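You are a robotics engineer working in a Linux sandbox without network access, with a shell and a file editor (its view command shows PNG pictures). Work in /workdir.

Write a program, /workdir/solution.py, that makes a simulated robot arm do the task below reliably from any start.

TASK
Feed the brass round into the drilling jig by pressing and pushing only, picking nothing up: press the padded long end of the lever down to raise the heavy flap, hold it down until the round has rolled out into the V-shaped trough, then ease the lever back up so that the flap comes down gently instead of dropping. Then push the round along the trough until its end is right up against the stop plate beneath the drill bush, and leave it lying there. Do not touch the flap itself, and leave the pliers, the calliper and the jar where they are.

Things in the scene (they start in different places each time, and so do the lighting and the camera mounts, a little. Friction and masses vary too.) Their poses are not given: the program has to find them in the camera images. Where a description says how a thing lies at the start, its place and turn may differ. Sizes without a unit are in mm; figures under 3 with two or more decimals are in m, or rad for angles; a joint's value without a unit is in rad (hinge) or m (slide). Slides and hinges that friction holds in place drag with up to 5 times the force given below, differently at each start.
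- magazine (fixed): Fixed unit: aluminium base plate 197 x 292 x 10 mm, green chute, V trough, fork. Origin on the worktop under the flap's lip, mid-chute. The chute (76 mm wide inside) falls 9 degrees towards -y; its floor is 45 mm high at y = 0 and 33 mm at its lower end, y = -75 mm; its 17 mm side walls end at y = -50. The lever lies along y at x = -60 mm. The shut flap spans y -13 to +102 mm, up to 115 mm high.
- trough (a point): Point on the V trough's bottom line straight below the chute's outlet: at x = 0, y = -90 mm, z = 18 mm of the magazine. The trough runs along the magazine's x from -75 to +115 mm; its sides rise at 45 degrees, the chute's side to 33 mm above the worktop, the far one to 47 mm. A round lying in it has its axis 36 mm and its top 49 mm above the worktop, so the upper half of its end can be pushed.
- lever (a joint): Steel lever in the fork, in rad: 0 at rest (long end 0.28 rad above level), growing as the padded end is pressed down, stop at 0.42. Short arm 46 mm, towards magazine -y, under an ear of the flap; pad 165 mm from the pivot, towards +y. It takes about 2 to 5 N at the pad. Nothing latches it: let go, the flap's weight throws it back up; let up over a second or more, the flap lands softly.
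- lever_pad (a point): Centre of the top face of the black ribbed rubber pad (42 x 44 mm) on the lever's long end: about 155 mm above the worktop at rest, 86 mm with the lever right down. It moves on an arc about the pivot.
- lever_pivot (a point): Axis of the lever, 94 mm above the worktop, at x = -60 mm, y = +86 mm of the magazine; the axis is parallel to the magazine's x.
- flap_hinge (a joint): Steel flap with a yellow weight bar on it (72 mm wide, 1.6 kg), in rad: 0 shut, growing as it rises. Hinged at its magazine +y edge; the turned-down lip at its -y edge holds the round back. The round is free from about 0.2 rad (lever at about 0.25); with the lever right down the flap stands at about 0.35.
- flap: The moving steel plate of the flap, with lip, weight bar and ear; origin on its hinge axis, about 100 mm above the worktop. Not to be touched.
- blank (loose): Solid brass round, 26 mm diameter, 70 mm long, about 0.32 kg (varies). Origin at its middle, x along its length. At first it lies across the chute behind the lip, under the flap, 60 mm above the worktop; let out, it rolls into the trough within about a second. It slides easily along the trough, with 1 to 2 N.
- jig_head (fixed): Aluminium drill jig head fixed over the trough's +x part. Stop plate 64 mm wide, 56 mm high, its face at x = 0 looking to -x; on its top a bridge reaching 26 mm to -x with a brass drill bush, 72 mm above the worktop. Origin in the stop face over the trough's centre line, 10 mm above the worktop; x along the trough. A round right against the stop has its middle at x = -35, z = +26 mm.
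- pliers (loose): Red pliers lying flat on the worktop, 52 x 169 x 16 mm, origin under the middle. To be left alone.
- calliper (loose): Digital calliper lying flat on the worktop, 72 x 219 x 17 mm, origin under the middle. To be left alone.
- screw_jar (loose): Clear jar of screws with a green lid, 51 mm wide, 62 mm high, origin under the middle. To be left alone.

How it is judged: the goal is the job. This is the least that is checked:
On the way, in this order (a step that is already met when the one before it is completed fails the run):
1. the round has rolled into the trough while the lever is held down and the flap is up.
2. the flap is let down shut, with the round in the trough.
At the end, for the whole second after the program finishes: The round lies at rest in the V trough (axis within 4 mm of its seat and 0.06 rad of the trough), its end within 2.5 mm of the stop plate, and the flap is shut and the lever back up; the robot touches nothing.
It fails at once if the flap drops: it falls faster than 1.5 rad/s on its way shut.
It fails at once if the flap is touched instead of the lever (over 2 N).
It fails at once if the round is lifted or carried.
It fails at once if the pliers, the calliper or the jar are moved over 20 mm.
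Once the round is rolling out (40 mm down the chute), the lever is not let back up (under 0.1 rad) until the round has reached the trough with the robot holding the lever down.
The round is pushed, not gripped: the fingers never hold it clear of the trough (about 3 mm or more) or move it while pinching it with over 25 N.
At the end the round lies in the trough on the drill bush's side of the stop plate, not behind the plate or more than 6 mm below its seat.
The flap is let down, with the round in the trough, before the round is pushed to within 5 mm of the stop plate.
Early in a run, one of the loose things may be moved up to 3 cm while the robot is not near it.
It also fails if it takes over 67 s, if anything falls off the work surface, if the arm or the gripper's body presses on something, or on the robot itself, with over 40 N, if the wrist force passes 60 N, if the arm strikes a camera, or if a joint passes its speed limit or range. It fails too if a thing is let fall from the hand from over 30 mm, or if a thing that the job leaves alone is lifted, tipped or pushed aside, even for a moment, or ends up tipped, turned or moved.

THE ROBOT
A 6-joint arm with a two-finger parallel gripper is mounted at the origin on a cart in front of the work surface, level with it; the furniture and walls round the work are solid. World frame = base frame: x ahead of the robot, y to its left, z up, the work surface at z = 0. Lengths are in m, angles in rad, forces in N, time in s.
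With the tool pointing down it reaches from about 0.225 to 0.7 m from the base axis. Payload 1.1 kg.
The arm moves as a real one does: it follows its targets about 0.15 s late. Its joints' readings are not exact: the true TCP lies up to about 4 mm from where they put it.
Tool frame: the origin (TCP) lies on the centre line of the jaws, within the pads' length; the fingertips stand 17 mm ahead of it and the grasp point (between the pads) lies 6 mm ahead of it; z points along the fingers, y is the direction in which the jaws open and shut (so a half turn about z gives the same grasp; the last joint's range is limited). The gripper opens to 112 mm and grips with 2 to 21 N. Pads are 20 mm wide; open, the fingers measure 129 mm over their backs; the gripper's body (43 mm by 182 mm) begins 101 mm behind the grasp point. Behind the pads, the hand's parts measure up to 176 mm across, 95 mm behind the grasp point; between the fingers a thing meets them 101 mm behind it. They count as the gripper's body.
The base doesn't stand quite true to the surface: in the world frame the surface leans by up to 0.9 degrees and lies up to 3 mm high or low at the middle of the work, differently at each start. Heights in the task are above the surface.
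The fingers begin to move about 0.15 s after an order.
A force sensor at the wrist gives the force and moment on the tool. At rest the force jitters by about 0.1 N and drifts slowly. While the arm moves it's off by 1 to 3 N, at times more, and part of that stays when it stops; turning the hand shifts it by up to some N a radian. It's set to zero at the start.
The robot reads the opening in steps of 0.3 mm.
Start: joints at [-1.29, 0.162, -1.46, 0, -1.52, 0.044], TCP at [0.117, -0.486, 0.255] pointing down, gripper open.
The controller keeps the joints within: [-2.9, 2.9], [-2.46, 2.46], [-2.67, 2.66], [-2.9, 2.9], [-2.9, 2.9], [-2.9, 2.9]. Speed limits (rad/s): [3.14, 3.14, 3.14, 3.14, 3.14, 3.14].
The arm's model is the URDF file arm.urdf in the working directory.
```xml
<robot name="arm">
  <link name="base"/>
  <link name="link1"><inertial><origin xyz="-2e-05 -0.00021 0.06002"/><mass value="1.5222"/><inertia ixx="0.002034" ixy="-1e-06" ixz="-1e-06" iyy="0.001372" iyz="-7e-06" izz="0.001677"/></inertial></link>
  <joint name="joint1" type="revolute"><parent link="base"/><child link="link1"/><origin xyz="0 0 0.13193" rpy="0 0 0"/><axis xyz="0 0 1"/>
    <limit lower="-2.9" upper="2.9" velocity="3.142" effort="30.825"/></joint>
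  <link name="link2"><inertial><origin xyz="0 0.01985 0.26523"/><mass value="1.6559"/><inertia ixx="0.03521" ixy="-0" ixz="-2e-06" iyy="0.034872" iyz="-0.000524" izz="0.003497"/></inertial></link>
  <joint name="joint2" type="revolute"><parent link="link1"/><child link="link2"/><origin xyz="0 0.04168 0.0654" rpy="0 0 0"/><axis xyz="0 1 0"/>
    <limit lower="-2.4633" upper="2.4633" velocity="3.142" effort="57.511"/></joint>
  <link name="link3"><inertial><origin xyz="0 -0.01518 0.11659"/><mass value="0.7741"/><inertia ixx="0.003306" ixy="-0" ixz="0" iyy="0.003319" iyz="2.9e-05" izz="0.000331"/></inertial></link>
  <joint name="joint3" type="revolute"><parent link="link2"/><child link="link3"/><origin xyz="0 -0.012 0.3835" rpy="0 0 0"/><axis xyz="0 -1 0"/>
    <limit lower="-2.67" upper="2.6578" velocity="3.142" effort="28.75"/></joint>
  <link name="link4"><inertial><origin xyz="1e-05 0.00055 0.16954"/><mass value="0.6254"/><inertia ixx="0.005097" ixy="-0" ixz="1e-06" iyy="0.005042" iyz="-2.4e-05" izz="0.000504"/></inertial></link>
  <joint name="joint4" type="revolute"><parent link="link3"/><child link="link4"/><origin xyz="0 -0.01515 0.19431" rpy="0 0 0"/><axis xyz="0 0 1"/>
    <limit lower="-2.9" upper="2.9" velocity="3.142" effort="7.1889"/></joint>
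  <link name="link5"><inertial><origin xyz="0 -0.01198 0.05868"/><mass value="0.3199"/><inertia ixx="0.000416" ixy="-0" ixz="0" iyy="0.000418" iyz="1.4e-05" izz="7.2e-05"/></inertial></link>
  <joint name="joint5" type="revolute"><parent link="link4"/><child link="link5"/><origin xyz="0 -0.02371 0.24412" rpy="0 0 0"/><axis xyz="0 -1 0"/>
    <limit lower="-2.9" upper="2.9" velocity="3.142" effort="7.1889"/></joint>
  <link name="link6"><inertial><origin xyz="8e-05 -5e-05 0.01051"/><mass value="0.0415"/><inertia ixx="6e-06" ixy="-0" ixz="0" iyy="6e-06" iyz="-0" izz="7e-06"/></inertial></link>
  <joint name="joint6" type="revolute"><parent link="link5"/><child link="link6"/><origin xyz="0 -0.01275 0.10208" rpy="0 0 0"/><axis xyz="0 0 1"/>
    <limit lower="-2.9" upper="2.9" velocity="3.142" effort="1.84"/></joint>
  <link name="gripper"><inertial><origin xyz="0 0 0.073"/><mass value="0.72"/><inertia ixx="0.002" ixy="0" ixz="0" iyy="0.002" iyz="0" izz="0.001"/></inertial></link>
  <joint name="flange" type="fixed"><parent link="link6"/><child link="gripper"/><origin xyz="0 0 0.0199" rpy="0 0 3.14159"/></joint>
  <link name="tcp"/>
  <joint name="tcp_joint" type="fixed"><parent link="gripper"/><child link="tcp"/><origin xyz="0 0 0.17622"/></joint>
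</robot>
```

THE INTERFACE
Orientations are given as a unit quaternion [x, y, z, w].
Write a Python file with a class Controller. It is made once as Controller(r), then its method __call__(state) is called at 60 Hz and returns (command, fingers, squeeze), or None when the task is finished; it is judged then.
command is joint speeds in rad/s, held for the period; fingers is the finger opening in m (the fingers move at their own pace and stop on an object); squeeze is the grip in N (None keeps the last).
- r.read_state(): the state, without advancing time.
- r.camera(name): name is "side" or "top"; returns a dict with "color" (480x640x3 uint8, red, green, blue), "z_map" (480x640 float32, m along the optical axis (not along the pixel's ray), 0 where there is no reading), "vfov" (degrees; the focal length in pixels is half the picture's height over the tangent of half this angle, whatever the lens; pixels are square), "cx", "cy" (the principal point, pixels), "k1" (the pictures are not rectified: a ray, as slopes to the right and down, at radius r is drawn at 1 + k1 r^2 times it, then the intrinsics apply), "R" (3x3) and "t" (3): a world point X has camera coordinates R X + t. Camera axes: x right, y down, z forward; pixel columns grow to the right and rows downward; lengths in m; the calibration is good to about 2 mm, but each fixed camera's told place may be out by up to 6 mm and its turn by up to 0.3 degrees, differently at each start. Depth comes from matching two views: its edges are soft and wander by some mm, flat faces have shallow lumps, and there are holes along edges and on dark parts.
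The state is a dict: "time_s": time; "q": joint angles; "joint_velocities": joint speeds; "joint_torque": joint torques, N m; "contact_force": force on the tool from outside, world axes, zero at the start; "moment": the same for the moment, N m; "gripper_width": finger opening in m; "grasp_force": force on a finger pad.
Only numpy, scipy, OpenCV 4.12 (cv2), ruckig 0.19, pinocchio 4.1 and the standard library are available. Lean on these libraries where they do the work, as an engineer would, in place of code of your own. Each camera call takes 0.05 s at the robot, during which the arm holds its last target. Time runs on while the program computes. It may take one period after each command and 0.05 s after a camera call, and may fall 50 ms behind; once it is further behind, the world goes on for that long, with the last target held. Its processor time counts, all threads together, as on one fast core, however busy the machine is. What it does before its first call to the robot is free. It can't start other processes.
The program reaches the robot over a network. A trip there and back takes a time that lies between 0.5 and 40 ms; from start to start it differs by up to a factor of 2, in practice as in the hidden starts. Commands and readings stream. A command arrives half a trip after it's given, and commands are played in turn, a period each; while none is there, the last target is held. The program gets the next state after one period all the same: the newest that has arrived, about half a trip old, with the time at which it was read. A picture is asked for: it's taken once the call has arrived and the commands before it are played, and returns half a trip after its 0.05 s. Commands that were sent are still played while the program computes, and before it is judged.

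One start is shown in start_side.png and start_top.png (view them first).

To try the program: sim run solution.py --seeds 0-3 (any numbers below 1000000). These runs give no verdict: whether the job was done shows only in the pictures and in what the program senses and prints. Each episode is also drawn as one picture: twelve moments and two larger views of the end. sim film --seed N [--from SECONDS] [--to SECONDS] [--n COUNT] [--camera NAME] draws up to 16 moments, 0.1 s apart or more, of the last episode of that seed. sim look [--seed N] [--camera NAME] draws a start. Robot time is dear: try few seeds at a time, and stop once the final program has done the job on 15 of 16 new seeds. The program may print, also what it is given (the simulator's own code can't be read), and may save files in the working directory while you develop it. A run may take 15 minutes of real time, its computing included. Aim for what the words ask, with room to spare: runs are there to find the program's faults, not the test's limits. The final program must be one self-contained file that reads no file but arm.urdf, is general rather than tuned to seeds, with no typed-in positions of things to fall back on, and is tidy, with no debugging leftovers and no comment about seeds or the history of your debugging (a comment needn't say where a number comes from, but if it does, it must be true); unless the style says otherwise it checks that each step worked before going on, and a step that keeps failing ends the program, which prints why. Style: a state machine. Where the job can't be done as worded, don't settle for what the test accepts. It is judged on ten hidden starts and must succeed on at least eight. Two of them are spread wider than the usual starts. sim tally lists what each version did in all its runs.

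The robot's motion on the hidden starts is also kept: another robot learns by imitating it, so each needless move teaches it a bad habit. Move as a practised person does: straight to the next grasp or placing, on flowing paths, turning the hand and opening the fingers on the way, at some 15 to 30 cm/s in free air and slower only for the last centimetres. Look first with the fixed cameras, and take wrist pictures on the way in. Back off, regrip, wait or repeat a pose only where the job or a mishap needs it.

View /workdir/start_side.png

View /workdir/start_top.png

```bash
cd /workdir; ls -la; sim --help; cat arm.urdf | head -80; nproc; python3 -c "import matplotlib; print(matplotlib.__version__)"
```

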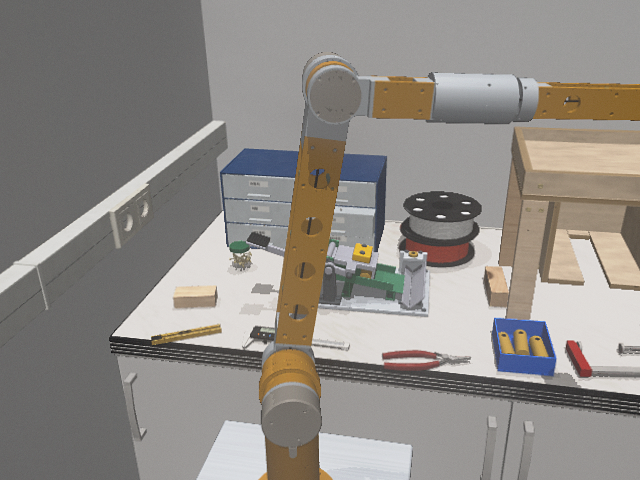

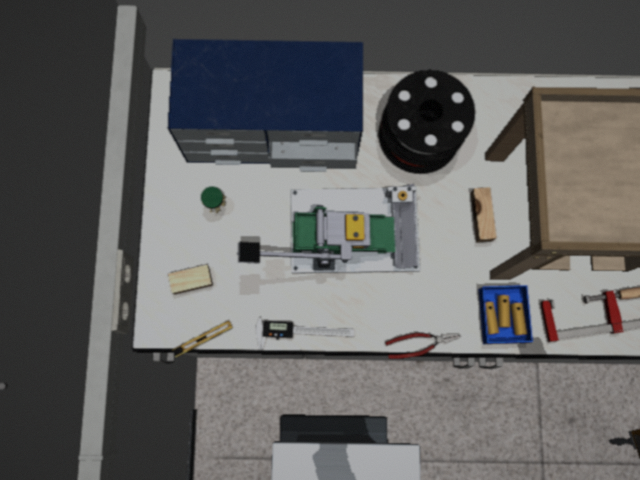

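```text
total 848
drwxr-xr-x  3 agent agent   4096 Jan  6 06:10 .
drwxr-xr-x 23 root  root    4096 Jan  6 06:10 ..
-rw-r--r--  1 agent agent   3012 Jan  1  1970 arm.urdf
drwxr-xr-x  2 agent agent   4096 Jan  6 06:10 pics
-rw-r--r--  1 agent agent 455023 Jan  1  1970 start_side.png
-rw-r--r--  1 agent agent 390386 Jan  1  1970 start_top.png
usage: sim [-h] {run,look,film,tally} ...

positional arguments:
  {run,look,film,tally}

options:
  -h, --help            show this help message and exit
<robot name="arm">
  <link name="base"/>
  <link name="link1"><inertial><origin xyz="-2e-05 -0.00021 0.06002"/><mass value="1.5222"/><inertia ixx="0.002034" ixy="-1e-06" ixz="-1e-06" iyy="0.001372" iyz="-7e-06" izz="0.001677"/></inertial></link>
  <joint name="joint1" type="revolute"><parent link="base"/><child link="link1"/><origin xyz="0 0 0.13193" rpy="0 0 0"/><axis xyz="0 0 1"/>
    <limit lower="-2.9" upper="2.9" velocity="3.142" effort="30.825"/></joint>
  <link name="link2"><inertial><origin xyz="0 0.01985 0.26523"/><mass value="1.6559"/><inertia ixx="0.03521" ixy="-0" ixz="-2e-06" iyy="0.034872" iyz="-0.000524" izz="0.003497"/></inertial></link>
  <joint name="joint2" type="revolute"><parent link="link1"/><child link="link2"/><origin xyz="0 0.04168 0.0654" rpy="0 0 0"/><axis xyz="0 1 0"/>
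    <limit lower="-2.4633" upper="2.4633" velocity="3.142" effort="57.511"/></joint>
  <link name="link3"><inertial><origin xyz="0 -0.01518 0.11659"/><mass value="0.7741"/><inertia ixx="0.003306" ixy="-0" ixz="0" iyy="0.003319" iyz="2.9e-05" izz="0.000331"/></inertial></link>
  <joint name="joint3" type="revolute"><parent link="link2"/><child link="link3"/><origin xyz="0 -0.012 0.3835" rpy="0 0 0"/><axis xyz="0 -1 0"/>
    <limit lower="-2.67" upper="2.6578" velocity="3.142" effort="28.75"/></joint>
  <link name="link4"><inertial><origin xyz="1e-05 0.00055 0.16954"/><mass value="0.6254"/><inertia ixx="0.005097" ixy="-0" ixz="1e-06" iyy="0.005042" iyz="-2.4e-05" izz="0.000504"/></inertial></link>
  <joint name="joint4" type="revolute"><parent link="link3"/><child link="link4"/><origin xyz="0 -0.01515 0.19431" rpy="0 0 0"/><axis xyz="0 0 1"/>
    <limit lower="-2.9" upper="2.9" velocity="3.142" effort="7.1889"/></joint>
  <link name="link5"><inertial><origin xyz="0 -0.01198 0.05868"/><mass value="0.3199"/><inertia ixx="0.000416" ixy="-0" ixz="0" iyy="0.000418" iyz="1.4e-05" izz="7.2e-05"/></inertial></link>
  <joint name="joint5" type="revolute"><parent link="link4"/><child link="link5"/><origin xyz="0 -0.02371 0.24412" rpy="0 0 0"/><axis xyz="0 -1 0"/>
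    <limit lower="-2.9" upper="2.9" velocity="3.142" effort="7.1889"/></joint>
  <link name="link6"><inertial><origin xyz="8e-05 -5e-05 0.01051"/><mass value="0.0415"/><inertia ixx="6e-06" ixy="-0" ixz="0" iyy="6e-06" iyz="-0" izz="7e-06"/></inertial></link>
  <joint name="joint6" type="revolute"><parent link="link5"/><child link="link6"/><origin xyz="0 -0.01275 0.10208" rpy="0 0 0"/><axis xyz="0 0 1"/>
    <limit lower="-2.9" upper="2.9" velocity="3.142" effort="1.84"/></joint>
  <link name="gripper"><inertial><origin xyz="0 0 0.073"/><mass value="0.72"/><inertia ixx="0.002" ixy="0" ixz="0" iyy="0.002" iyz="0" izz="0.001"/></inertial></link>
  <joint name="flange" type="fixed"><parent link="link6"/><child link="gripper"/><origin xyz="0 0 0.0199" rpy="0 0 3.14159"/></joint>
  <link name="tcp"/>
  <joint name="tcp_joint" type="fixed"><parent link="gripper"/><child link="tcp"/><origin xyz="0 0 0.17622"/></joint>
</robot>4
Traceback (most recent call last):
  File "<string>", line 1, in <module>
    import matplotlib; print(matplotlib.__version__)
    ^^^^^^^^^^^^^^^^^
ModuleNotFoundError: No module named 'matplotlib'
```

```bash
cd /workdir; sim run --help; sim look --help; sim film --help; sim tally; ls pics; for s in 1 2 3 4 5 6; do sim look --seed $s; done; ls pics
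```

```text
usage: sim run [-h] [--seeds SEEDS] [--film] program

positional arguments:
  program

options:
  -h, --help     show this help message and exit
  --seeds SEEDS
  --film
usage: sim look [-h] [--seed SEED] [--camera CAMERA]

options:
  -h, --help       show this help message and exit
  --seed SEED
  --camera CAMERA
usage: sim film [-h] [--seed SEED] [--from START] [--to STOP] [--n N]
                [--camera CAMERA]

options:
  -h, --help       show this help message and exit
  --seed SEED
  --from START
  --to STOP
  --n N
  --camera CAMERA
no runs yet
picture: /workdir/pics/look_1.png
picture: /workdir/pics/look_2.png
picture: /workdir/pics/look_3.png
picture: /workdir/pics/look_4.png
picture: /workdir/pics/look_5.png
picture: /workdir/pics/look_6.png
look_1.png
look_2.png
look_3.png
look_4.png
look_5.png
look_6.png
```

View /workdir/pics/look_1.png

View /workdir/pics/look_2.png

View /workdir/pics/look_3.png

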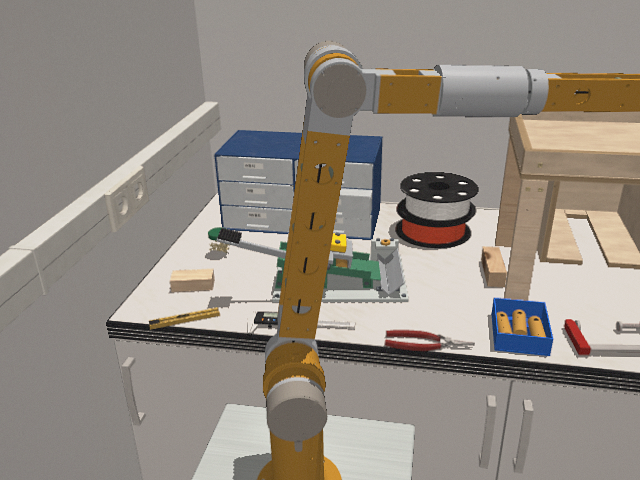

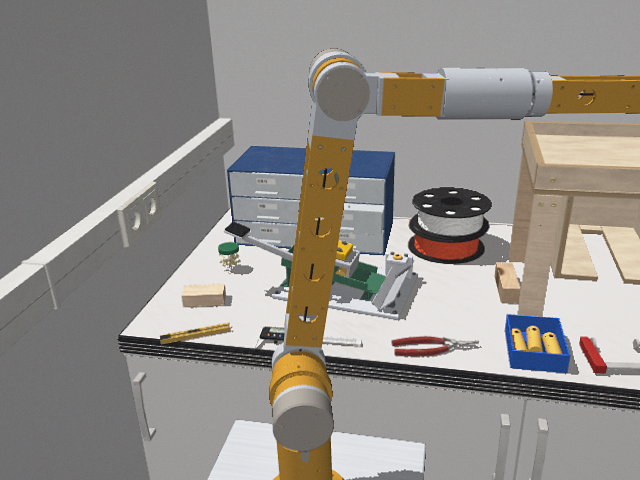

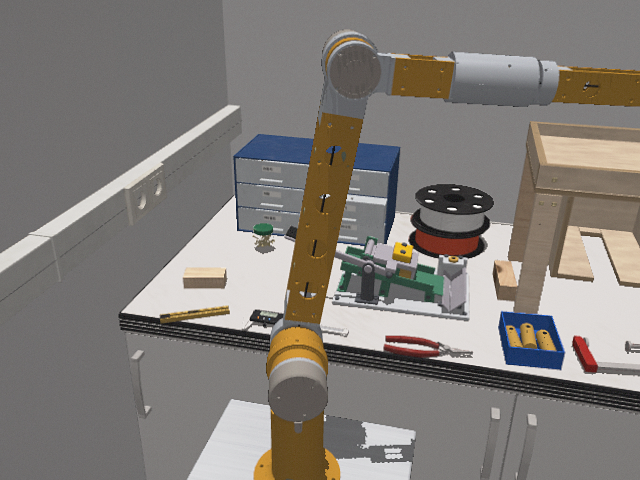

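```bash
cd /workdir; mkdir -p data; cat > grab.py <<'E'
import numpy as np, pickle, time, os
class Controller:
    def __init__(s,r): s.r=r
    def __call__(s,st):
        d={n:s.r.camera(n) for n in("top","side")}; d['st']=st; d['top2']=s.r.camera('top')
        k=len(os.listdir('data'))
        pickle.dump(d,open('data/%d_%d.pkl'%(k,int(abs(d['top']['t'][0])*1e6)),'wb')); print(k,d['top']['t'],st)
        return None
E
time sim run grab.py --seeds 0-7; ls data
```

```text
seed 0: ran (1.47 s)
  peaks (forces smoothed over 0.04 s; joint_speed as a share of its limit): {'wrist_N': 0.46, 'joint_speed': 0.0}
  printed:
    3 [0.07587532 0.55955921 1.33158957] {'time_s': 0.0, 'q': array([-1.28769396,  0.16475302, -1.4664813 ,  0.00285488, -1.52147141,
            0.04394747]), 'joint_velocities': array([ 2.12194343e-04, -1.13561345e-02,  1.48216541e-02, -3.12482288e-03,
           -4.25721050e-03, -4.14801605e-05]), 'joint_torque': array([-1.82602726e-02, -9.81792831e+00,  7.68580190e+00, -4.35179916e-01,
           -1.01228854e-02,  3.76000619e-03]), 'contact_force': array([0., 0., 0.]), 'moment': array([-2.94395146e-05, -4.14223376e-04,  2.50568028e-04]), 'grasp_force': 0.0, 'gripper_width': 0.111488}
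seed 1: ran (1.47 s)
  peaks (forces smoothed over 0.04 s; joint_speed as a share of its limit): {'wrist_N': 0.1, 'joint_speed': 0.0}
  printed:
    0 [0.06993559 0.52499872 1.34505458] {'time_s': 0.0, 'q': array([-1.29261334,  0.16150704, -1.46652316,  0.00282888, -1.51785384,
            0.04442946]), 'joint_velocities': array([ 3.59374903e-03, -2.18617135e-04, -7.70356225e-04,  3.80027760e-03,
            3.23641866e-05,  6.34865097e-04]), 'joint_torque': array([ 1.48659280e-01, -1.19571716e+01,  7.71903689e+00, -4.15302057e-01,
           -1.10922821e-01,  8.73054600e-03]), 'contact_force': array([0., 0., 0.]), 'moment': array([0.00480108, 0.00320054, 0.0018091 ]), 'grasp_force': 0.0, 'gripper_width': 0.111488}
seed 2: ran (1.47 s)
  peaks (forces smoothed over 0.04 s; joint_speed as a share of its limit): {'wrist_N': 0.47, 'joint_speed': 0.0}
  printed:
    1 [0.08166883 0.54064298 1.35538671] {'time_s': 0.0, 'q': array([-1.2877284 ,  0.16475513, -1.46650773,  0.00281362, -1.52264712,
            0.04363162]), 'joint_velocities': array([ 0.00073186, -0.01177819,  0.01606282, -0.00260906, -0.00319126,
           -0.000759  ]), 'joint_torque': array([-5.31042034e-02, -9.82484442e+00,  7.69549563e+00, -4.32167525e-01,
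           -9.09218782e-02, -6.78925690e-03]), 'contact_force': array([0., 0., 0.]), 'moment': array([-7.37020937e-05,  6.97492681e-04,  5.25974663e-04]), 'grasp_force': 0.0, 'gripper_width': 0.111488}
seed 3: ran (1.48 s)
  peaks (forces smoothed over 0.04 s; joint_speed as a share of its limit): {'wrist_N': 0.34, 'joint_speed': 0.0}
  printed:
    2 [0.07191941 0.53747687 1.34688308] {'time_s': 0.0, 'q': array([-1.28760244,  0.1615023 , -1.46652813,  0.00277415, -1.51747618,
            0.04149571]), 'joint_velocities': array([-0.00615368,  0.0001906 ,  0.00110589,  0.00468938, -0.00051763,
           -0.00047585]), 'joint_torque': array([-2.02574424e-01, -1.20101829e+01,  7.70994322e+00, -4.30793838e-01,
           -1.18866796e-01, -1.32239357e-03]), 'contact_force': array([0., 0., 0.]), 'moment': array([-0.00377963,  0.00059199,  0.00288131]), 'grasp_force': 0.0, 'gripper_width': 0.111488}
seed 4: ran (1.47 s)
  peaks (forces smoothed over 0.04 s; joint_speed as a share of its limit): {'wrist_N': 0.5, 'joint_speed': 0.0}
  printed:
    5 [0.07300825 0.56114599 1.32840042] {'time_s': 0.0, 'q': array([-1.29260392,  0.16473358, -1.46652027,  0.00282943, -1.51747281,
            0.04461107]), 'joint_velocities': array([ 0.00351417, -0.01007459,  0.01727738, -0.00212725, -0.00979583,
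           -0.00042735]), 'joint_torque': array([ 1.07487353e-01, -9.90706745e+00,  7.68172531e+00, -4.10112463e-01,
           -3.04217766e-02, -5.19494095e-03]), 'contact_force': array([0., 0., 0.]), 'moment': array([ 0.00067048, -0.00125401,  0.00586817]), 'grasp_force': 0.0, 'gripper_width': 0.111488}
seed 5: ran (1.47 s)
  peaks (forces smoothed over 0.04 s; joint_speed as a share of its limit): {'wrist_N': 0.06, 'joint_speed': 0.0}
  printed:
    4 [0.07240459 0.54790504 1.34999303] {'time_s': 0.0, 'q': array([-1.28766426,  0.161501  , -1.46650393,  0.00283452, -1.5235862 ,
            0.04390543]), 'joint_velocities': array([-6.13287105e-04,  4.72671142e-04, -4.13852402e-04, -8.84610186e-04,
            2.27968309e-04,  8.14884619e-05]), 'joint_torque': array([-3.57696129e-02, -1.18590151e+01,  7.70405905e+00, -4.28115388e-01,
           -8.26186208e-02,  4.37377743e-03]), 'contact_force': array([0., 0., 0.]), 'moment': array([-0.00564747, -0.00198628, -0.00048181]), 'grasp_force': 0.0, 'gripper_width': 0.111488}
seed 6: ran (1.47 s)
  peaks (forces smoothed over 0.04 s; joint_speed as a share of its limit): {'wrist_N': 0.22, 'joint_speed': 0.0}
  printed:
    6 [0.04318506 0.53862947 1.36678583] {'time_s': 0.0, 'q': array([-1.29263786,  0.16149658, -1.46651651,  0.0028158 , -1.51871916,
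            0.04448177]), 'joint_velocities': array([-0.00088762,  0.00043706,  0.00037295,  0.00071036, -0.0008241 ,
            0.00158326]), 'joint_torque': array([ 1.01097389e-01, -1.19367326e+01,  7.71508013e+00, -4.16170739e-01,
            2.10601353e-03,  4.16070724e-03]), 'contact_force': array([0., 0., 0.]), 'moment': array([ 0.00069852, -0.00377938,  0.00260602]), 'grasp_force': 0.0, 'gripper_width': 0.111488}
seed 7: ran (1.47 s)
  peaks (forces smoothed over 0.04 s; joint_speed as a share of its limit): {'wrist_N': 0.27, 'joint_speed': 0.0}
  printed:
    7 [0.04822849 0.53539746 1.32906561] {'time_s': 0.0, 'q': array([-1.28750195,  0.16149951, -1.45997261,  0.00289558, -1.5236411 ,
            0.04323045]), 'joint_velocities': array([ 1.14459798e-04, -2.40703245e-04, -9.24960031e-05, -3.82030085e-03,
            4.86790281e-04, -2.38543765e-03]), 'joint_torque': array([ -0.12802095, -11.87285127,   9.05445294,  -0.41763643,
            -0.05594361,  -0.01308342]), 'contact_force': array([0., 0., 0.]), 'moment': array([ 0.00445371, -0.00155238, -0.00411213]), 'grasp_force': 0.0, 'gripper_width': 0.111488}
8 run
0_69935.pkl
1_81668.pkl
2_71919.pkl
3_75875.pkl
4_72404.pkl
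5_73008.pkl
6_43185.pkl
7_48228.pkl

real	0m24.203s
user	0m0.040s
sys	0m0.016s
```

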